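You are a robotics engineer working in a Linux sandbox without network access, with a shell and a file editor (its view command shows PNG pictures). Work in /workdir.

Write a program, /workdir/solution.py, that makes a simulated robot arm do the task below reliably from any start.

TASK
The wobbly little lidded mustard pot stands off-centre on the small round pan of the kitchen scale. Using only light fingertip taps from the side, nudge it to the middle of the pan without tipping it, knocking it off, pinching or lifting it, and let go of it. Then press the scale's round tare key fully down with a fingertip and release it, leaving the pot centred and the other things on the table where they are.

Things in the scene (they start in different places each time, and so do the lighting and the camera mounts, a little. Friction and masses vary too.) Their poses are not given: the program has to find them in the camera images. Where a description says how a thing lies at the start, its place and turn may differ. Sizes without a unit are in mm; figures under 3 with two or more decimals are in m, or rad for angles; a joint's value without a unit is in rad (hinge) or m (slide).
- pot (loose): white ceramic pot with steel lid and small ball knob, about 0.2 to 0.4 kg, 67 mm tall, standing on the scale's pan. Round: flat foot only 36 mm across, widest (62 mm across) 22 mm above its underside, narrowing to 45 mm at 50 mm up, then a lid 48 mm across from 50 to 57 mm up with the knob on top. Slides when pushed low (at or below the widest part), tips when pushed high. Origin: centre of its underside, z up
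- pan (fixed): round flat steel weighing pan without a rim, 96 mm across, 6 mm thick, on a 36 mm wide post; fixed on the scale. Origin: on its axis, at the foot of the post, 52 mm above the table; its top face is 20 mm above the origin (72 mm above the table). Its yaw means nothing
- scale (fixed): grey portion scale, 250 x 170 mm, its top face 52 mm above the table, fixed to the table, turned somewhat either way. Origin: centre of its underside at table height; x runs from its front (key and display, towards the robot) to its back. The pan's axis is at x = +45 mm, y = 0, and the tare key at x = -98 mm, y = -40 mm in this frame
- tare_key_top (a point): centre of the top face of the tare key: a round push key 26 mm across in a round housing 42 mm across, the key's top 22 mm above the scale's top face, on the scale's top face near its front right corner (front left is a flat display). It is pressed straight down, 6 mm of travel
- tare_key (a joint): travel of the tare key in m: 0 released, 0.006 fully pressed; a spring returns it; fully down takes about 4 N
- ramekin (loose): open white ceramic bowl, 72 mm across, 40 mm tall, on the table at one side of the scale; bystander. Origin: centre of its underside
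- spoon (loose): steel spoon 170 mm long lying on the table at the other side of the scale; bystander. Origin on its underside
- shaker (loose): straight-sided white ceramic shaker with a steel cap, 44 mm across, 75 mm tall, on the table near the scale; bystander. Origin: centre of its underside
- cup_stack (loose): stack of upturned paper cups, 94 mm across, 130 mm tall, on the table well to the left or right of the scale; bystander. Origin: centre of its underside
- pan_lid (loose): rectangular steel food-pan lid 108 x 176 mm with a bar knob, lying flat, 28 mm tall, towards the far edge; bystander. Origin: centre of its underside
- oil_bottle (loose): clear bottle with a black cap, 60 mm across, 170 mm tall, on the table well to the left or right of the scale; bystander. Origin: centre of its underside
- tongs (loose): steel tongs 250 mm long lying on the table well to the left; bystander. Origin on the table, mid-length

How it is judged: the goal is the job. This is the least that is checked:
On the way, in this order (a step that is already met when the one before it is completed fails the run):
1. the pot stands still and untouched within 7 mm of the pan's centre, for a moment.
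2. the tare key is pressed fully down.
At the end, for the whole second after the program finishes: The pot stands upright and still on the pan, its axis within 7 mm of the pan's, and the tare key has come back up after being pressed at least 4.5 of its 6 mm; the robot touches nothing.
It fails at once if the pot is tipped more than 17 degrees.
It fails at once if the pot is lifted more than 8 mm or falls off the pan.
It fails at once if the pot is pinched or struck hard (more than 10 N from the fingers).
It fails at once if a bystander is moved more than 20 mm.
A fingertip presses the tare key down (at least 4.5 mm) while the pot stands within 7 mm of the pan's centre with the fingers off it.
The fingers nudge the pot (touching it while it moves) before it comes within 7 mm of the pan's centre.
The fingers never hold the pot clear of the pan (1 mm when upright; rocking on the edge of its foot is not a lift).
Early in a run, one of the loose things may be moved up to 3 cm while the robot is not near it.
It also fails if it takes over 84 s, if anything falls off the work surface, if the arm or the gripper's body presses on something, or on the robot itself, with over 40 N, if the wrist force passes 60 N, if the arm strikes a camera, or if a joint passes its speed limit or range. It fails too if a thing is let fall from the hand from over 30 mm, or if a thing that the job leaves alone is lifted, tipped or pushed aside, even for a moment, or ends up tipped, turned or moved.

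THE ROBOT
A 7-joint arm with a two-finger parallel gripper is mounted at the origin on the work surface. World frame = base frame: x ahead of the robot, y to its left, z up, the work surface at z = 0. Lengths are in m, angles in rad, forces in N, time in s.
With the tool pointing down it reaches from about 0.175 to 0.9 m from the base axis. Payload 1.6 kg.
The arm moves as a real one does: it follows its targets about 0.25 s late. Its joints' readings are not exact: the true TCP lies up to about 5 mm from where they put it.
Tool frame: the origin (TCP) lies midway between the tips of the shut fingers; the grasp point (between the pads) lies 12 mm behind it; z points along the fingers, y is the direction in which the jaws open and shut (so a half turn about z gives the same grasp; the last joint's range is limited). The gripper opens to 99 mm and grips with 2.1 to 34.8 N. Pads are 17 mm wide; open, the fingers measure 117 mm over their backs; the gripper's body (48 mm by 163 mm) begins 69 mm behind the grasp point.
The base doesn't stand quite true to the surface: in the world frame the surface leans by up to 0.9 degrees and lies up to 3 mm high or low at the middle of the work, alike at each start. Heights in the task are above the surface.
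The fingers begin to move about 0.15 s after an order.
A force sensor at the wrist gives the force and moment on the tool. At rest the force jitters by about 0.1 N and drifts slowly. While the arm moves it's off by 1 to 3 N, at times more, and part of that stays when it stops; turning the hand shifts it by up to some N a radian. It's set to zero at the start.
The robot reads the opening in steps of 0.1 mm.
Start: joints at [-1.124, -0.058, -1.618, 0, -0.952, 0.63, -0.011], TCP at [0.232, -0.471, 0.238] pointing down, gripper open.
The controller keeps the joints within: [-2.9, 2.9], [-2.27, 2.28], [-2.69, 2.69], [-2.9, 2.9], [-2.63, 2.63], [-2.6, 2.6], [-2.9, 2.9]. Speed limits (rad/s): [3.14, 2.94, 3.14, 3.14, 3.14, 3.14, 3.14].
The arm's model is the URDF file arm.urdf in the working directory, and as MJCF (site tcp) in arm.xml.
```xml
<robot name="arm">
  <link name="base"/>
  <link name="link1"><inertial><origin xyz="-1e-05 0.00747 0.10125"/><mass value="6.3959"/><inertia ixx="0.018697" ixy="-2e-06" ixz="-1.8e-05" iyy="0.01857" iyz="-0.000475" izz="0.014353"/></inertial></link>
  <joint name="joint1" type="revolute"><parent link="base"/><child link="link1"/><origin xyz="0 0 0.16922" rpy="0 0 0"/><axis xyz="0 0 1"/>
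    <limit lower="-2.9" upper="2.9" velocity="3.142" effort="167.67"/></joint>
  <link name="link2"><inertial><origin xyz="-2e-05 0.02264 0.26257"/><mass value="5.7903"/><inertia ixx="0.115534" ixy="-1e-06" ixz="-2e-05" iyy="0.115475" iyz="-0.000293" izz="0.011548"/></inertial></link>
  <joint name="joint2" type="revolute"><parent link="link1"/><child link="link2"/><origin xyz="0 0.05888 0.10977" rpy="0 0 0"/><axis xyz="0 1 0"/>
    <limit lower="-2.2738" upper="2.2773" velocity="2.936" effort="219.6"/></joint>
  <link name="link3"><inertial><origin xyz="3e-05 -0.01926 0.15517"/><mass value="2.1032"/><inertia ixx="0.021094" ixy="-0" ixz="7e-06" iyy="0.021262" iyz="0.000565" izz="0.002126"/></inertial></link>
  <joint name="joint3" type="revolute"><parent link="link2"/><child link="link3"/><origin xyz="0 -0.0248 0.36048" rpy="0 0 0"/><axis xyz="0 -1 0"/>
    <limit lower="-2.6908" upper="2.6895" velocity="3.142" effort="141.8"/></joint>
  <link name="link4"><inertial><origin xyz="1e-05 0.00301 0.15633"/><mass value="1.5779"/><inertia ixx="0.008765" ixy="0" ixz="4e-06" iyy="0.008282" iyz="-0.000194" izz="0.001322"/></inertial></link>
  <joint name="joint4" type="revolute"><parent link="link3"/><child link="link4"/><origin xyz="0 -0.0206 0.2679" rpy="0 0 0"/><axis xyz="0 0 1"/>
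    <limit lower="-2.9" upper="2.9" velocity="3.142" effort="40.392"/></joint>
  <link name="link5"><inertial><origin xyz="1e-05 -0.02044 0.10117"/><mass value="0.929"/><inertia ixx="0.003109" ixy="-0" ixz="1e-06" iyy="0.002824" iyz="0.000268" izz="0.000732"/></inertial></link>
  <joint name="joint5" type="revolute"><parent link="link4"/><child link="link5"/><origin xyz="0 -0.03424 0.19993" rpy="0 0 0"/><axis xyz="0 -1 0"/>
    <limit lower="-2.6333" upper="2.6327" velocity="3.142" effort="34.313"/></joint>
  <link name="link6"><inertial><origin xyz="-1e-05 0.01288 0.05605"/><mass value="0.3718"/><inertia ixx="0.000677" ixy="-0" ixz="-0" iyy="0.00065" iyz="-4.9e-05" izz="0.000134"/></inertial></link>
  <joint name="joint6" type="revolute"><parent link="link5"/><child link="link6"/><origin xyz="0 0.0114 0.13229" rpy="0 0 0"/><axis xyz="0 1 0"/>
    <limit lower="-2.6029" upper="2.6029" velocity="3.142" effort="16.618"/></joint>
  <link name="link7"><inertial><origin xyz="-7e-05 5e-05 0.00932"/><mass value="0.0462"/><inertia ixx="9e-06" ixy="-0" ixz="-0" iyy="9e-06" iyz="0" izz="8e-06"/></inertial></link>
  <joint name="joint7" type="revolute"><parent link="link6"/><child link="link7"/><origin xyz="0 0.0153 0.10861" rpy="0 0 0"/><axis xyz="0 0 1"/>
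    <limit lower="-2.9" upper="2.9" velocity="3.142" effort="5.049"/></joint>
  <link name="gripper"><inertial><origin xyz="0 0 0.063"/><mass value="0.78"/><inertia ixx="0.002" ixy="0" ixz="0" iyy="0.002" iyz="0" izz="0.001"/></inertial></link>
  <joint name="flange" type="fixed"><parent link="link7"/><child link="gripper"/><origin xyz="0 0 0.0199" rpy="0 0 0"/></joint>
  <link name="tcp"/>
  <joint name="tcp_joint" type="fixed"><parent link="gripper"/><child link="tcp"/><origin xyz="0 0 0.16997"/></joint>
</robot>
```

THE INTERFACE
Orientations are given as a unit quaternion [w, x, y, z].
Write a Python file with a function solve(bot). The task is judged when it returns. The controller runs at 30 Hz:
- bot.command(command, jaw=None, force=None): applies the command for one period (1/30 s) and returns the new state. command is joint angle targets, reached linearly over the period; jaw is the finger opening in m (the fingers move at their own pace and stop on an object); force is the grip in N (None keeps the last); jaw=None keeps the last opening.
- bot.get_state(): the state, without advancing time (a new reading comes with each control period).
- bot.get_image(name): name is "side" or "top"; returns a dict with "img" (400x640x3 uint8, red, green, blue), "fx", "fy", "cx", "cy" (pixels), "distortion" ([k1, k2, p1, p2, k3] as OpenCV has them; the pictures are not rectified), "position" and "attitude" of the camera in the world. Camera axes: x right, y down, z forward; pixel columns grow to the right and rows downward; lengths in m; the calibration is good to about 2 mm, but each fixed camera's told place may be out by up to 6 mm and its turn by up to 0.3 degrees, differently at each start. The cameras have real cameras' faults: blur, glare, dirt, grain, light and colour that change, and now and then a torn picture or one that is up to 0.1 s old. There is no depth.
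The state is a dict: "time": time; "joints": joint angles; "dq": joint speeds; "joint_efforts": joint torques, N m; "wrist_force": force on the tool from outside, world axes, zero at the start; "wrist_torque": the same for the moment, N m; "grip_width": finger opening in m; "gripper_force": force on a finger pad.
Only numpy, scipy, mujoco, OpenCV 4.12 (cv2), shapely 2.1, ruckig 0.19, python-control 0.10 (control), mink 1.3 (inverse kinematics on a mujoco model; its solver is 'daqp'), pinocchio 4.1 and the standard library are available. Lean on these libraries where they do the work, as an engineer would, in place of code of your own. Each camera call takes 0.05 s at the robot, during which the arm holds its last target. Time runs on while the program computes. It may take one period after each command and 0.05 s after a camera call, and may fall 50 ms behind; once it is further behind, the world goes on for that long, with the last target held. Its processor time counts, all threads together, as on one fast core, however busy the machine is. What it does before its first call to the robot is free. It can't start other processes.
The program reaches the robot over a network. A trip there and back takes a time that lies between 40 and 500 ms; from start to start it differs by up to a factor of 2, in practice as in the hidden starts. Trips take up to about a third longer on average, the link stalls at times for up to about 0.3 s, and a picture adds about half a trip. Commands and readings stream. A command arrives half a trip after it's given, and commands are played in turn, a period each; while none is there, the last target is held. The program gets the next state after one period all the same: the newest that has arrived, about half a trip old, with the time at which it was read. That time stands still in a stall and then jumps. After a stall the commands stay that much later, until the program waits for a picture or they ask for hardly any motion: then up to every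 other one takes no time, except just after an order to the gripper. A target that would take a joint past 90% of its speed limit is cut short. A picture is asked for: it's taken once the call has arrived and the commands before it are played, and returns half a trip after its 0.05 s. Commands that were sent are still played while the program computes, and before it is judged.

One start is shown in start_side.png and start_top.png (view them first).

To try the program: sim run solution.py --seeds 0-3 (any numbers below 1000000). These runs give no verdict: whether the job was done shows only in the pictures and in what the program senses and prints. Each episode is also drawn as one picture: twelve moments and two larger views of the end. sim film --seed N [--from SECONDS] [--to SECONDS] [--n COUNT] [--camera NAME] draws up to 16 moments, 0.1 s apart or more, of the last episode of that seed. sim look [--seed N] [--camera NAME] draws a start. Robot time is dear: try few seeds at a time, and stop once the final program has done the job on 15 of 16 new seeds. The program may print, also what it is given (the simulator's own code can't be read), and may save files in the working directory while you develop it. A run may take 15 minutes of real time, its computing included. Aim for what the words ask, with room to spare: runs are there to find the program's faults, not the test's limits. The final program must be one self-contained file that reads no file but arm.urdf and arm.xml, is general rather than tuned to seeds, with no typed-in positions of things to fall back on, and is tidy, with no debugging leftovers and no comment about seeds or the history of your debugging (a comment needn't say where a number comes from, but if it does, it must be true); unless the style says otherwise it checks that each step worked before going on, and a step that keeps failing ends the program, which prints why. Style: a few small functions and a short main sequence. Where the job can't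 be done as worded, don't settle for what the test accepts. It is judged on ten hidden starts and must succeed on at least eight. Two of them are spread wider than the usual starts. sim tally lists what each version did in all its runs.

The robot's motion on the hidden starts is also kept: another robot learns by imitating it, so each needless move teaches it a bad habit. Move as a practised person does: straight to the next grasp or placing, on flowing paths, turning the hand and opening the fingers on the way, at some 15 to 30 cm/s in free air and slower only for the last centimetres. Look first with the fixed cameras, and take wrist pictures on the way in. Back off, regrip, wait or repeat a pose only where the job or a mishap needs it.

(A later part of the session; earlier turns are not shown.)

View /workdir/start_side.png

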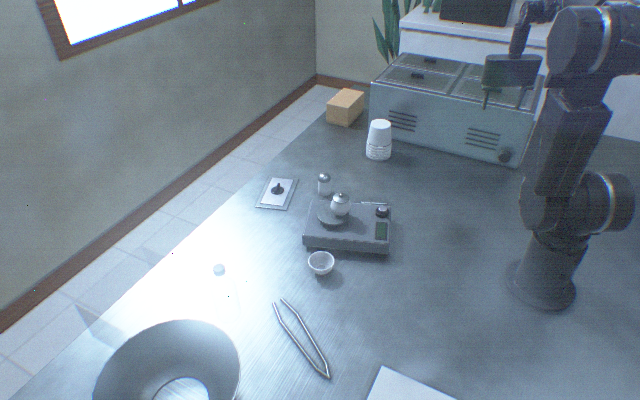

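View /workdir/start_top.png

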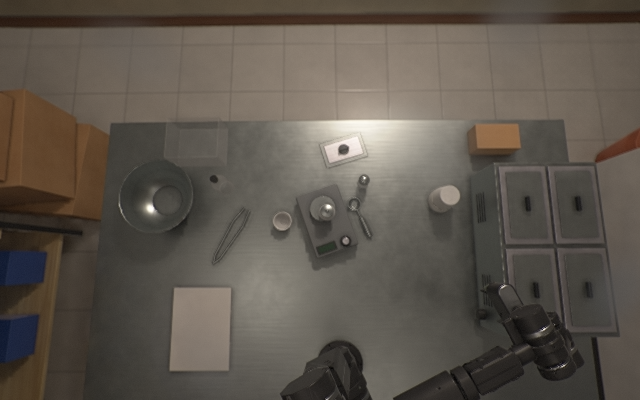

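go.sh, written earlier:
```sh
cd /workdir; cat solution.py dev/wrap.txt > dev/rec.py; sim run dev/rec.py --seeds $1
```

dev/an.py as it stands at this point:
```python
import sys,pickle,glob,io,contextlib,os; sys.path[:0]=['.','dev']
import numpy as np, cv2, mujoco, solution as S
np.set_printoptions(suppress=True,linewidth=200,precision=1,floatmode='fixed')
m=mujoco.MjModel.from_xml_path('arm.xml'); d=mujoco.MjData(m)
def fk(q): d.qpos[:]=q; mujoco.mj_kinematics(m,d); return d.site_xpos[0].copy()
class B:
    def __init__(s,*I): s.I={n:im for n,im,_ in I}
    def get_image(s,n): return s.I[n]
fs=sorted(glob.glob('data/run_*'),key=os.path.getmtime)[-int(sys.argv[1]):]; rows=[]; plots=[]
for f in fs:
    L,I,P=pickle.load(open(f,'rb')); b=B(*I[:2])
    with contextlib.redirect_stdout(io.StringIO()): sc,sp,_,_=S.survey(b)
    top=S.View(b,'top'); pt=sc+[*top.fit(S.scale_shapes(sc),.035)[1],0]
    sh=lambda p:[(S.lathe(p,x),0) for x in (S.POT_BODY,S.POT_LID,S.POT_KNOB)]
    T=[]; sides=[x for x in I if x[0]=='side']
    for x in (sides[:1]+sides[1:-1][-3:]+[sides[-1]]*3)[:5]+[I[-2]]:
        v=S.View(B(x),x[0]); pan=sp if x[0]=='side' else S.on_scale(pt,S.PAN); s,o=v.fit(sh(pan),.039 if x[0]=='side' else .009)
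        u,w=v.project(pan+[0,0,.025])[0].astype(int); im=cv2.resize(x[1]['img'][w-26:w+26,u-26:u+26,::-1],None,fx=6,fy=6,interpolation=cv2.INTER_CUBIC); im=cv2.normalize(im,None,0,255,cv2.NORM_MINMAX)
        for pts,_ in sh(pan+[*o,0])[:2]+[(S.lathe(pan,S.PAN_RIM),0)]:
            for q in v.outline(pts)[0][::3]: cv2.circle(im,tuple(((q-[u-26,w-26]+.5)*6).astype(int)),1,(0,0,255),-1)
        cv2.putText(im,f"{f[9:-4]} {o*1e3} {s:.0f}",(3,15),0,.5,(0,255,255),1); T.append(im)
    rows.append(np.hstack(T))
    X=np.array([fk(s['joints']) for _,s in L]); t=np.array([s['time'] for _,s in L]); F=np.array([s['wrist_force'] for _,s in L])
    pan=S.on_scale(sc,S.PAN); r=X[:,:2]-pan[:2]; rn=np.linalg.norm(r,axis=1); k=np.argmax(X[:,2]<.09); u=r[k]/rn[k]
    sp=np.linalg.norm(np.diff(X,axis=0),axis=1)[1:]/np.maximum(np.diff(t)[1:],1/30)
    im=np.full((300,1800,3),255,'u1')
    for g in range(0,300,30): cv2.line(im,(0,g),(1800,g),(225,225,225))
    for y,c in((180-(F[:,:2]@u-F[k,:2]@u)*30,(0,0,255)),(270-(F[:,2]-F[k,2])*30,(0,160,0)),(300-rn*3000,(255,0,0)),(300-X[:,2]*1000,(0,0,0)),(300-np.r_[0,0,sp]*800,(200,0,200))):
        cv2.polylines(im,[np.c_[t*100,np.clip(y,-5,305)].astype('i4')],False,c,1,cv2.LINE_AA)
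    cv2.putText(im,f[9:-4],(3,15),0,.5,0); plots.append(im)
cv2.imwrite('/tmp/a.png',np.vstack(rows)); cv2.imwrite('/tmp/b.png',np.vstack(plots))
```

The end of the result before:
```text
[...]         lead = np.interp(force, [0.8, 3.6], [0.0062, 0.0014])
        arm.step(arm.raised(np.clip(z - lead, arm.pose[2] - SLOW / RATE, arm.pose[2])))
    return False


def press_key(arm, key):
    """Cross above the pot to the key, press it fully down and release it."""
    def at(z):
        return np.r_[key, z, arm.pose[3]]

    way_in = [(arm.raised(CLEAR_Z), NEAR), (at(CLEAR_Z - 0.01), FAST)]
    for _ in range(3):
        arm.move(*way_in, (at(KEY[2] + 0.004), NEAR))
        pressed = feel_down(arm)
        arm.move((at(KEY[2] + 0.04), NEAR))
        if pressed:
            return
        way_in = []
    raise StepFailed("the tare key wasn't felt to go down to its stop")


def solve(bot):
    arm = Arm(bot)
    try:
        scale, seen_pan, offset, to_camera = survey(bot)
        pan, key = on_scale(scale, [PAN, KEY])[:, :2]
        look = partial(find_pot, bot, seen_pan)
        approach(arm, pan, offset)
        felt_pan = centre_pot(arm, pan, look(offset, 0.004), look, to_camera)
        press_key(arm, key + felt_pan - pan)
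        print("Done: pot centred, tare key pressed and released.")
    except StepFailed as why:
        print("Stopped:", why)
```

```bash
cd /workdir; python - <<'E'
s=open('dev/wrap.txt').read()
s=s.replace("    for _ in range(6): bot.command(L[-1][0])\n","""    for _ in range(20): bot.command(L[-1][0])
    a=Arm(bot); a.move((a.raised(.25),.25),(np.r_[.3,-.38,.25,a.pose[3]],.35)); a.hold(.3)
    Z=[];F=[]
    for q,st in L: a.state=st; Z.append(a.sensed_pose()[2]); F.append(st['wrist_force'])
    Z=np.array(Z);F=np.array(F); k=Z.argmin(); j=np.nonzero(Z[:k]>.075)[0][-1]; f=F[j:k,2]-np.median(F[j-8:j,2])
    builtins.print('key bottom %.1f travel from 0.7N %.1f'%(Z[k]*1e3,(Z[j+np.nonzero(f<.7)[0][-1]]-Z[k])*1e3),'pictures',len(I))
""")
open('dev/wrap.txt','w').write(s)
s=open('dev/an.py').read()
s=s.replace("for x in (sides[:1]+sides[1:-1][-3:]+[sides[-1]]*3)[:5]+[I[-2]]:","for x in [I[0],sides[0],sides[2],sides[-1],I[-2]]:").replace("else .009","else (.039 if x is I[0] else .0075)").replace("w-26:w+26,u-26:u+26","w-20:w+20,u-26:u+26").replace("[u-26,w-26]","[u-26,w-20]")
s=s.replace("cv2.imwrite('/tmp/b.png',np.vstack(plots))","cv2.imwrite('/tmp/b.png',cv2.resize(np.vstack(plots),None,fx=.9,fy=.75,interpolation=cv2.INTER_AREA))")
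open('dev/an.py','w').write(s)
E
bash dev/go.sh 100-107 | grep -v drawn; python dev/an.py 8
```

View /tmp/a.png

View /tmp/b.png

```text
seed 100: ran (24.05 s, 0.17 s of it while the program computed)
  peaks (forces smoothed over 0.04 s; joint_speed as a share of its limit): {'wrist_N': 10.21, 'joint_speed': 0.24}
  printed:
    [8.1] Tap: the pot moved 20.5 mm and is 5.5 mm off centre.
    [11.4] Tap: the pot moved -0.9 mm and is 6.4 mm off centre.
    [14.4] Tap: the pot moved 5.7 mm and is 1.1 mm off centre.
    [18.5] Done: pot centred, tare key pressed and released.
    key bottom 63.4 travel from 0.7N 6.3 pictures 7
    log 351131
seed 101: ran (17.57 s, 0.21 s of it while the program computed)
  peaks (forces smoothed over 0.04 s; joint_speed as a share of its limit): {'wrist_N': 11.87, 'joint_speed': 0.23}
  printed:
    [6.2] Tap: the pot moved 6.7 mm and is 18.9 mm off centre.
    [9.2] Tap: the pot moved 20.3 mm and is 3.2 mm off centre.
    [13.1] Done: pot centred, tare key pressed and released.
    key bottom 64.6 travel from 0.7N 6.2 pictures 5
    log 339244
seed 102: ran (19.01 s, 0.19 s of it while the program computed)
  peaks (forces smoothed over 0.04 s; joint_speed as a share of its limit): {'wrist_N': 10.78, 'joint_speed': 0.24}
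  printed:
    [7.1] Tap: the pot moved 5.4 mm and is 19.8 mm off centre.
    [9.8] Tap: the pot moved 19.4 mm and is 2.7 mm off centre.
    [14.0] Done: pot centred, tare key pressed and released.
    key bottom 64.1 travel from 0.7N 6.3 pictures 5
    log 333707
seed 103: stopped at 24.02 s: the arm or the gripper's body pressed on something with over 40 N (24.02 s, 0.18 s of it while the program computed)
  peaks (forces smoothed over 0.04 s; joint_speed as a share of its limit): {'wrist_N': 51.7, 'joint_speed': 0.88}
  printed:
    [7.2] Tap: the pot moved -0.8 mm and is 22.9 mm off centre.
    [10.7] Tap: the pot moved 8.9 mm and is 14.2 mm off centre.
    [13.7] Tap: the pot moved 11.6 mm and is 4.7 mm off centre.
    [17.7] Tap: the pot moved 3.1 mm and is 1.6 mm off centre.
    [21.5] Done: pot centred, tare key pressed and released.
seed 104: ran (19.28 s, 0.08 s of it while the program computed)
  peaks (forces smoothed over 0.04 s; joint_speed as a share of its limit): {'wrist_N': 12.05, 'joint_speed': 0.27}
  printed:
    [7.0] Tap: the pot moved 12.9 mm and is 11.7 mm off centre.
    [9.6] Tap: the pot moved 13.0 mm and is 2.1 mm off centre.
    [13.9] Done: pot centred, tare key pressed and released.
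    key bottom 62.6 travel from 0.7N 6.4 pictures 5
    log 357768
seed 105: ran (19.78 s, 0.21 s of it while the program computed)
  peaks (forces smoothed over 0.04 s; joint_speed as a share of its limit): {'wrist_N': 11.06, 'joint_speed': 0.29}
  printed:
    [7.5] Tap: the pot moved 5.5 mm and is 15.7 mm off centre.
    [10.1] Tap: the pot moved 14.5 mm and is 1.2 mm off centre.
    [14.4] Done: pot centred, tare key pressed and released.
    key bottom 61.7 travel from 0.7N 6.4 pictures 5
    log 330214
seed 106: ran (18.12 s, 0.2 s of it while the program computed)
  peaks (forces smoothed over 0.04 s; joint_speed as a share of its limit): {'wrist_N': 10.21, 'joint_speed': 0.23}
  printed:
    [6.8] Tap: the pot moved 10.2 mm and is 9.4 mm off centre.
    [9.3] Tap: the pot moved 9.2 mm and is 1.7 mm off centre.
    [13.2] Done: pot centred, tare key pressed and released.
    key bottom 64.8 travel from 0.7N 6.4 pictures 5
    log 331373
seed 107: ran (17.35 s, 0.2 s of it while the program computed)
  peaks (forces smoothed over 0.04 s; joint_speed as a share of its limit): {'wrist_N': 12.74, 'joint_speed': 0.24}
  printed:
    [6.5] Tap: the pot moved 14.2 mm and is 5.8 mm off centre.
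    [9.0] Tap: the pot moved 4.0 mm and is 1.7 mm off centre.
    [12.7] Done: pot centred, tare key pressed and released.
    key bottom 64.1 travel from 0.7N 5.7 pictures 5
    log 327376
8 run
```

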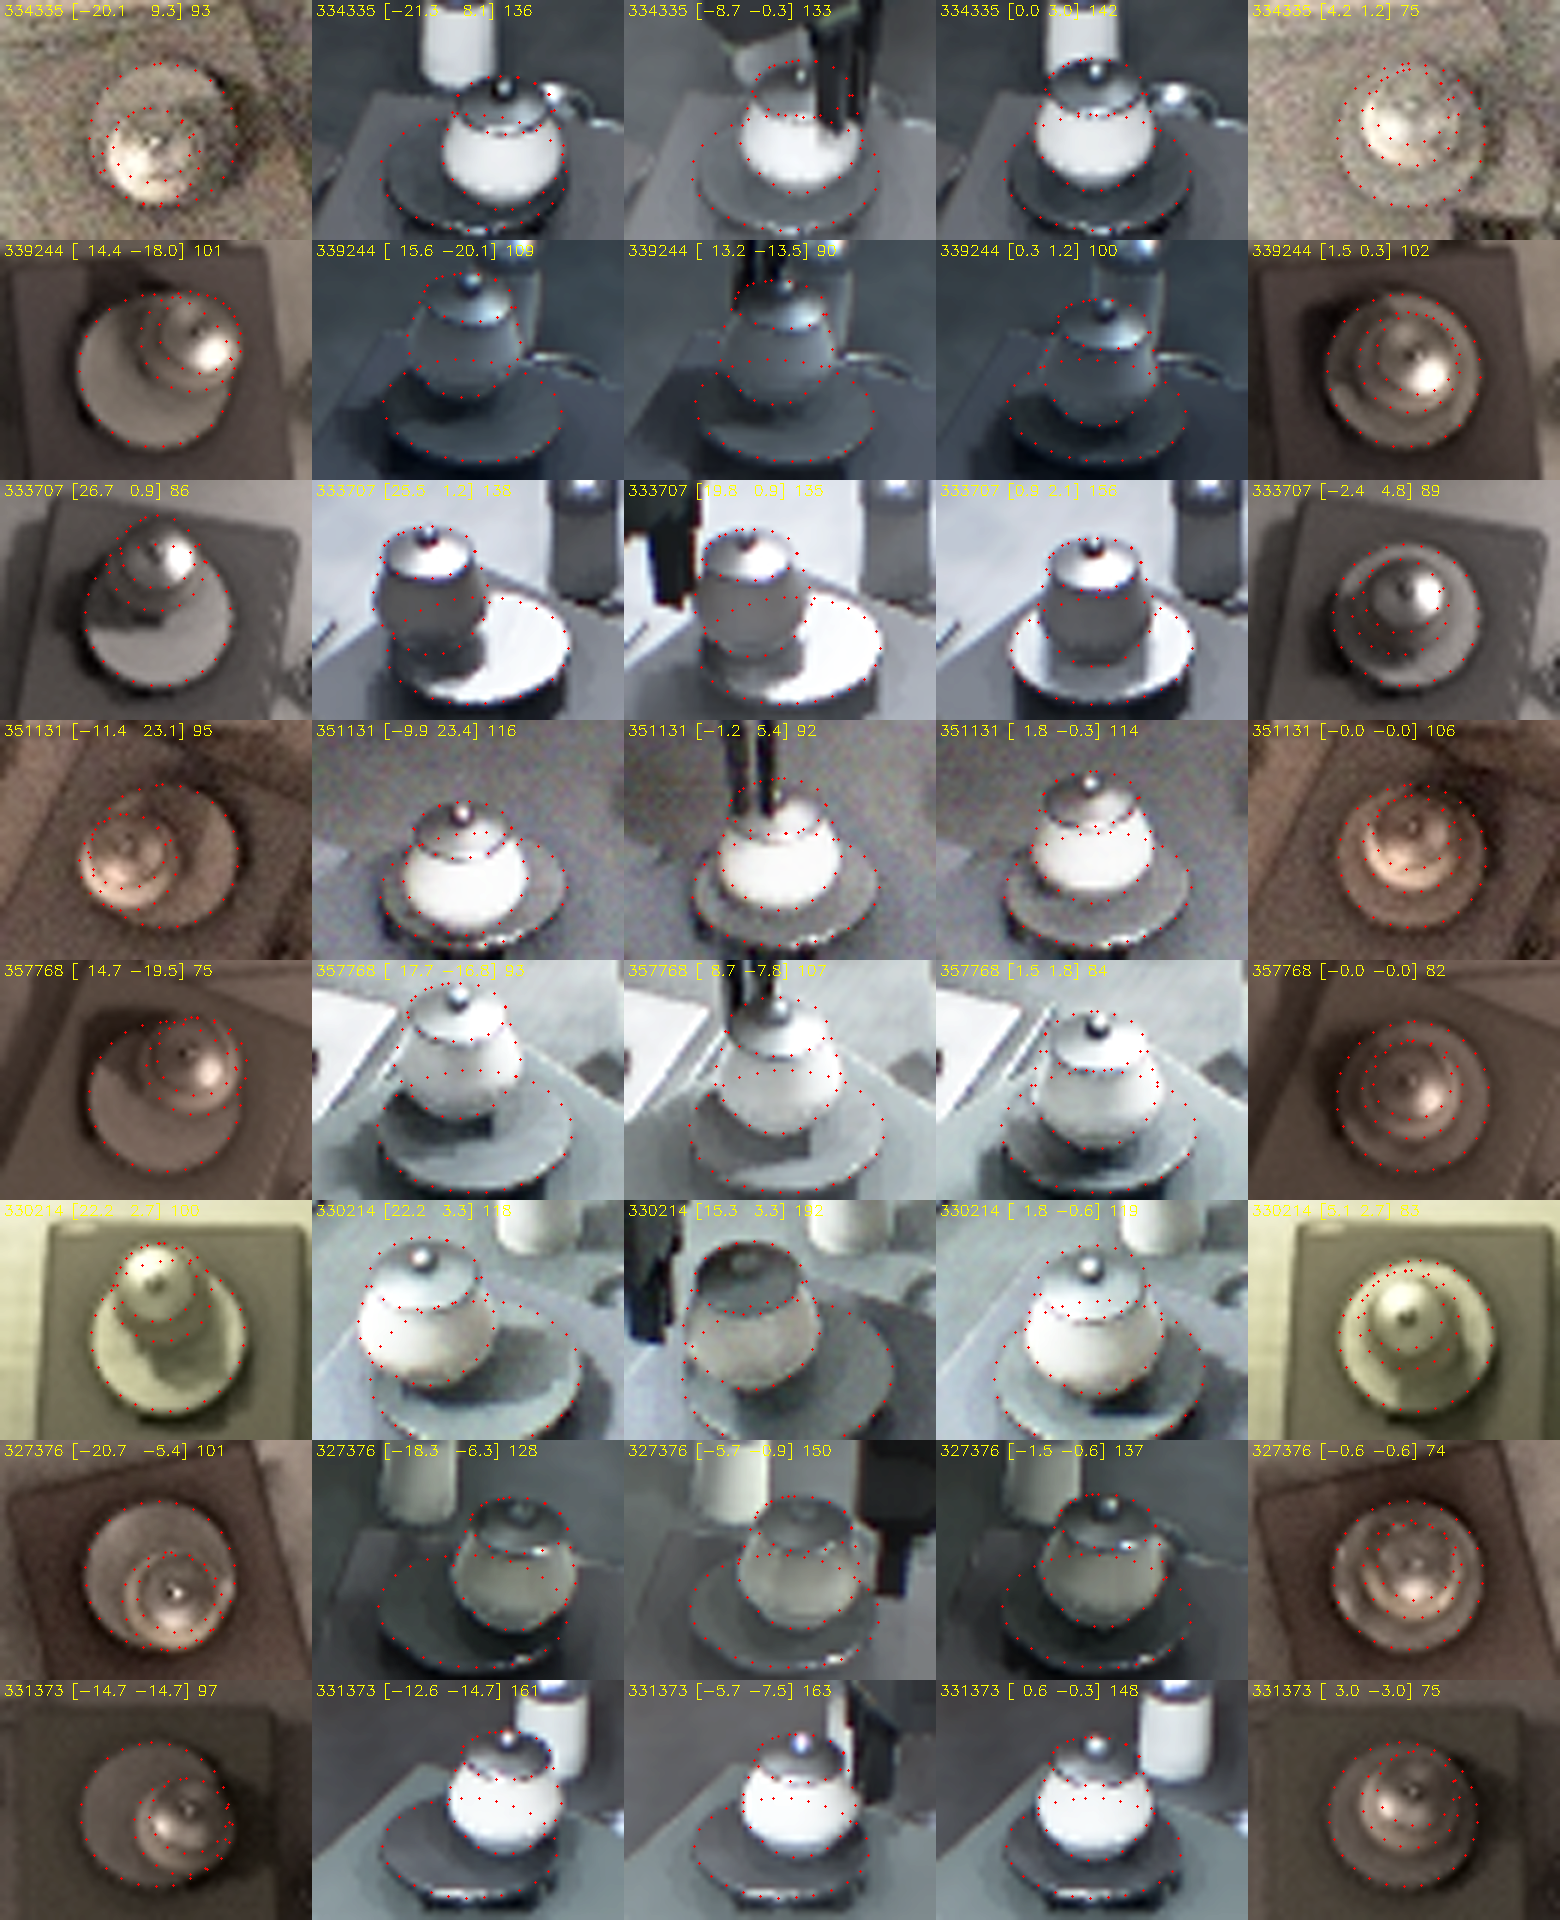

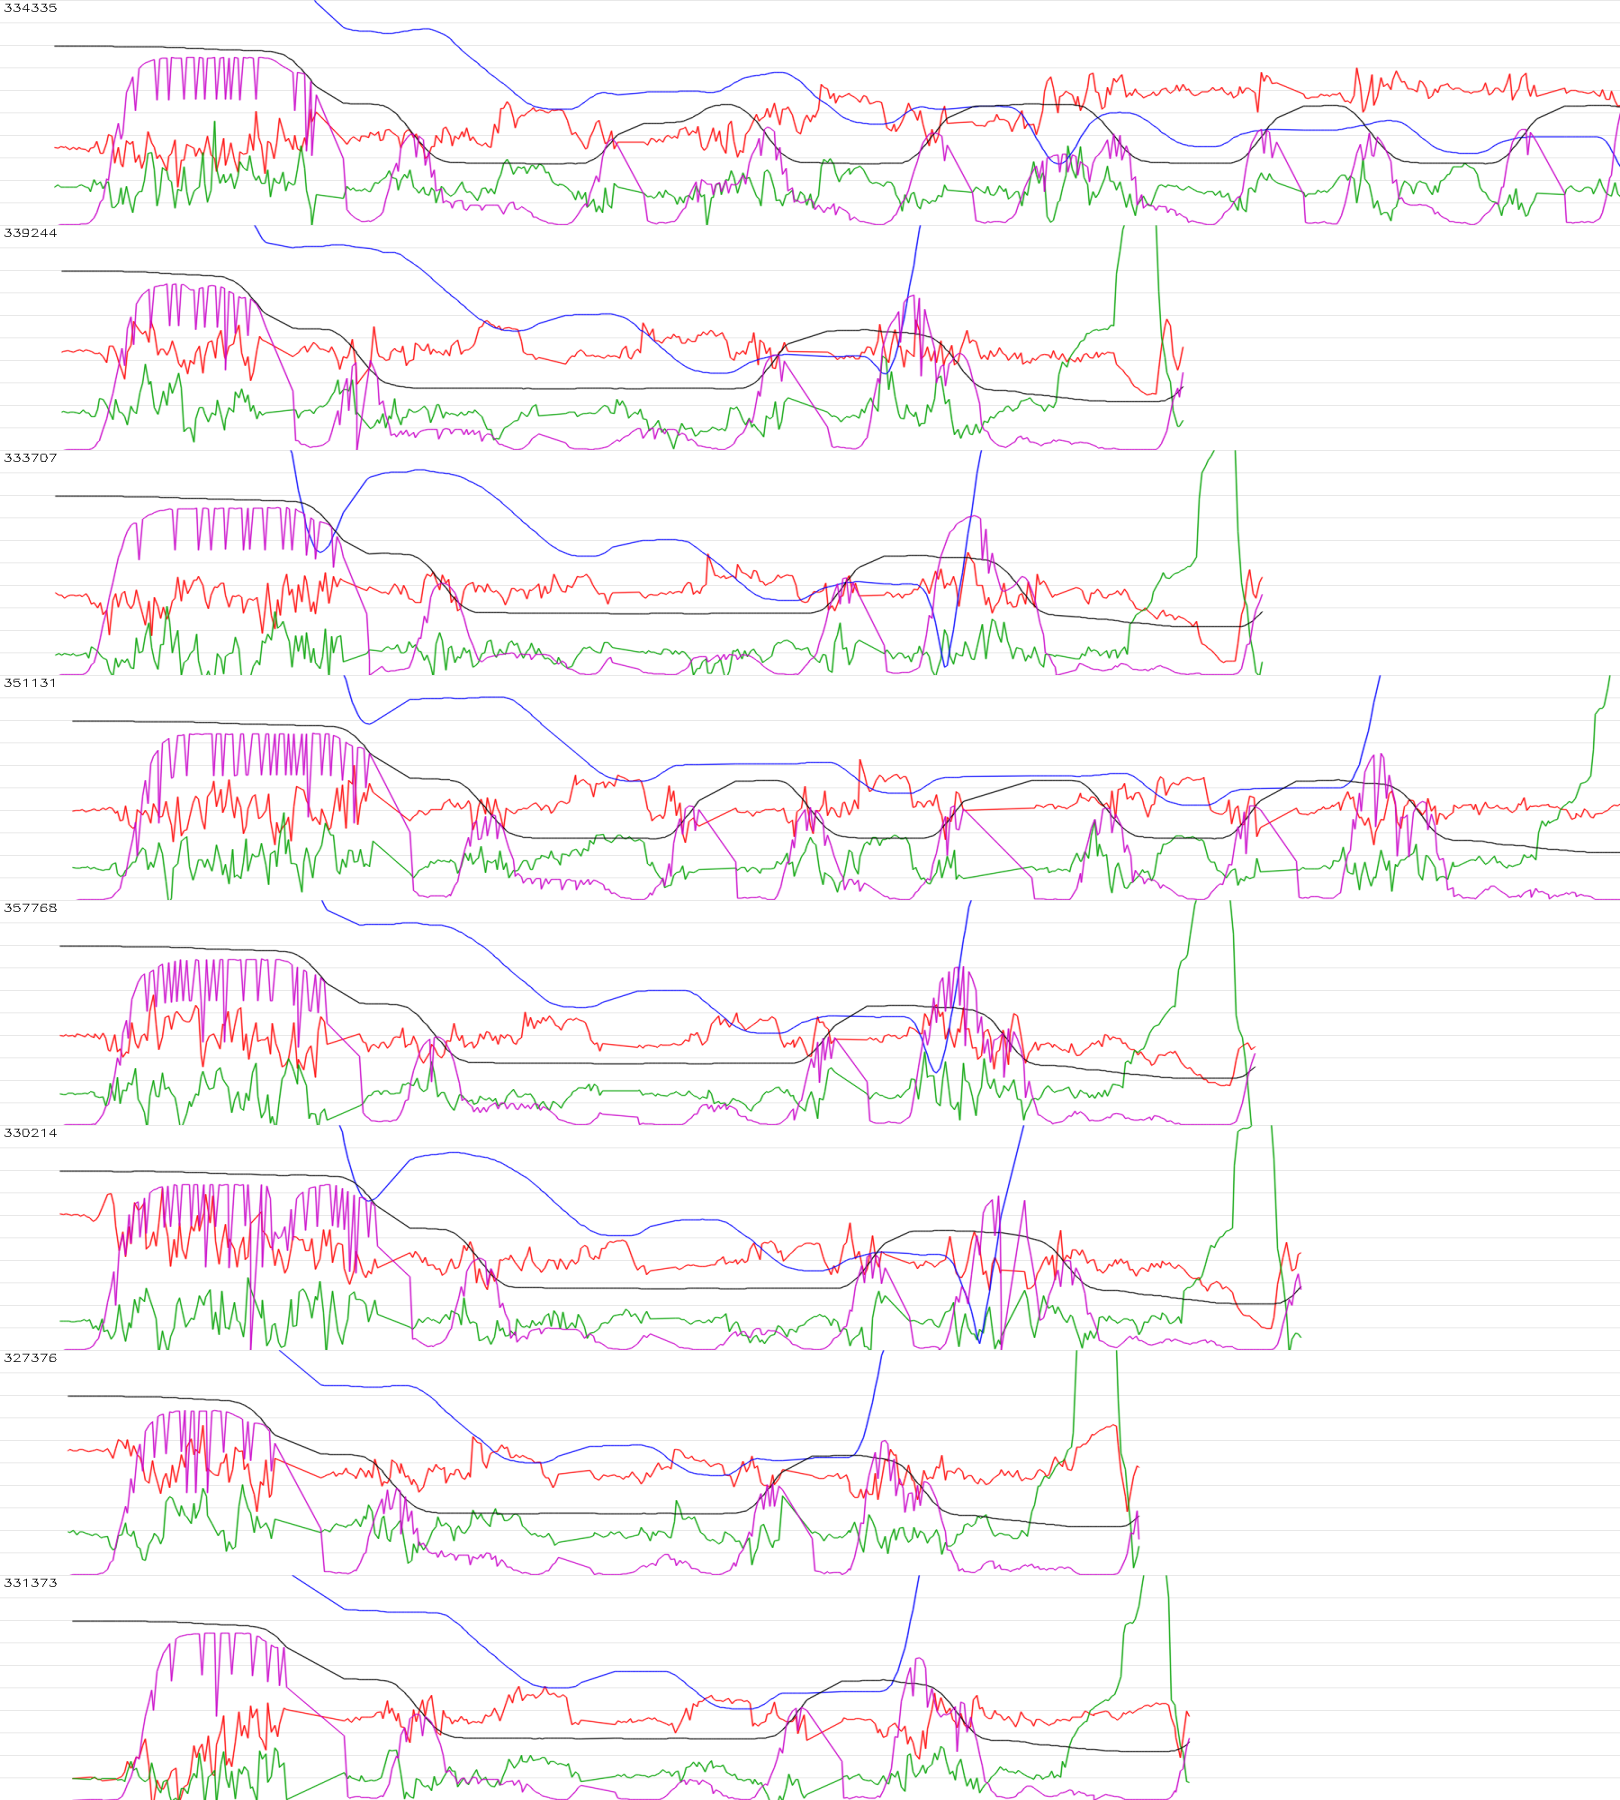

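```bash
cd /workdir; sim film --seed 103 --from 17 --to 24 --n 12 --camera side; sim film --seed 106 --from 5.3 --to 6.8 --n 4 --camera side
```

```text
picture: /workdir/pics/part_0_103.png
picture: /workdir/pics/part_1_106.png
```

View /workdir/pics/part_0_103.png

View /workdir/pics/part_1_106.png

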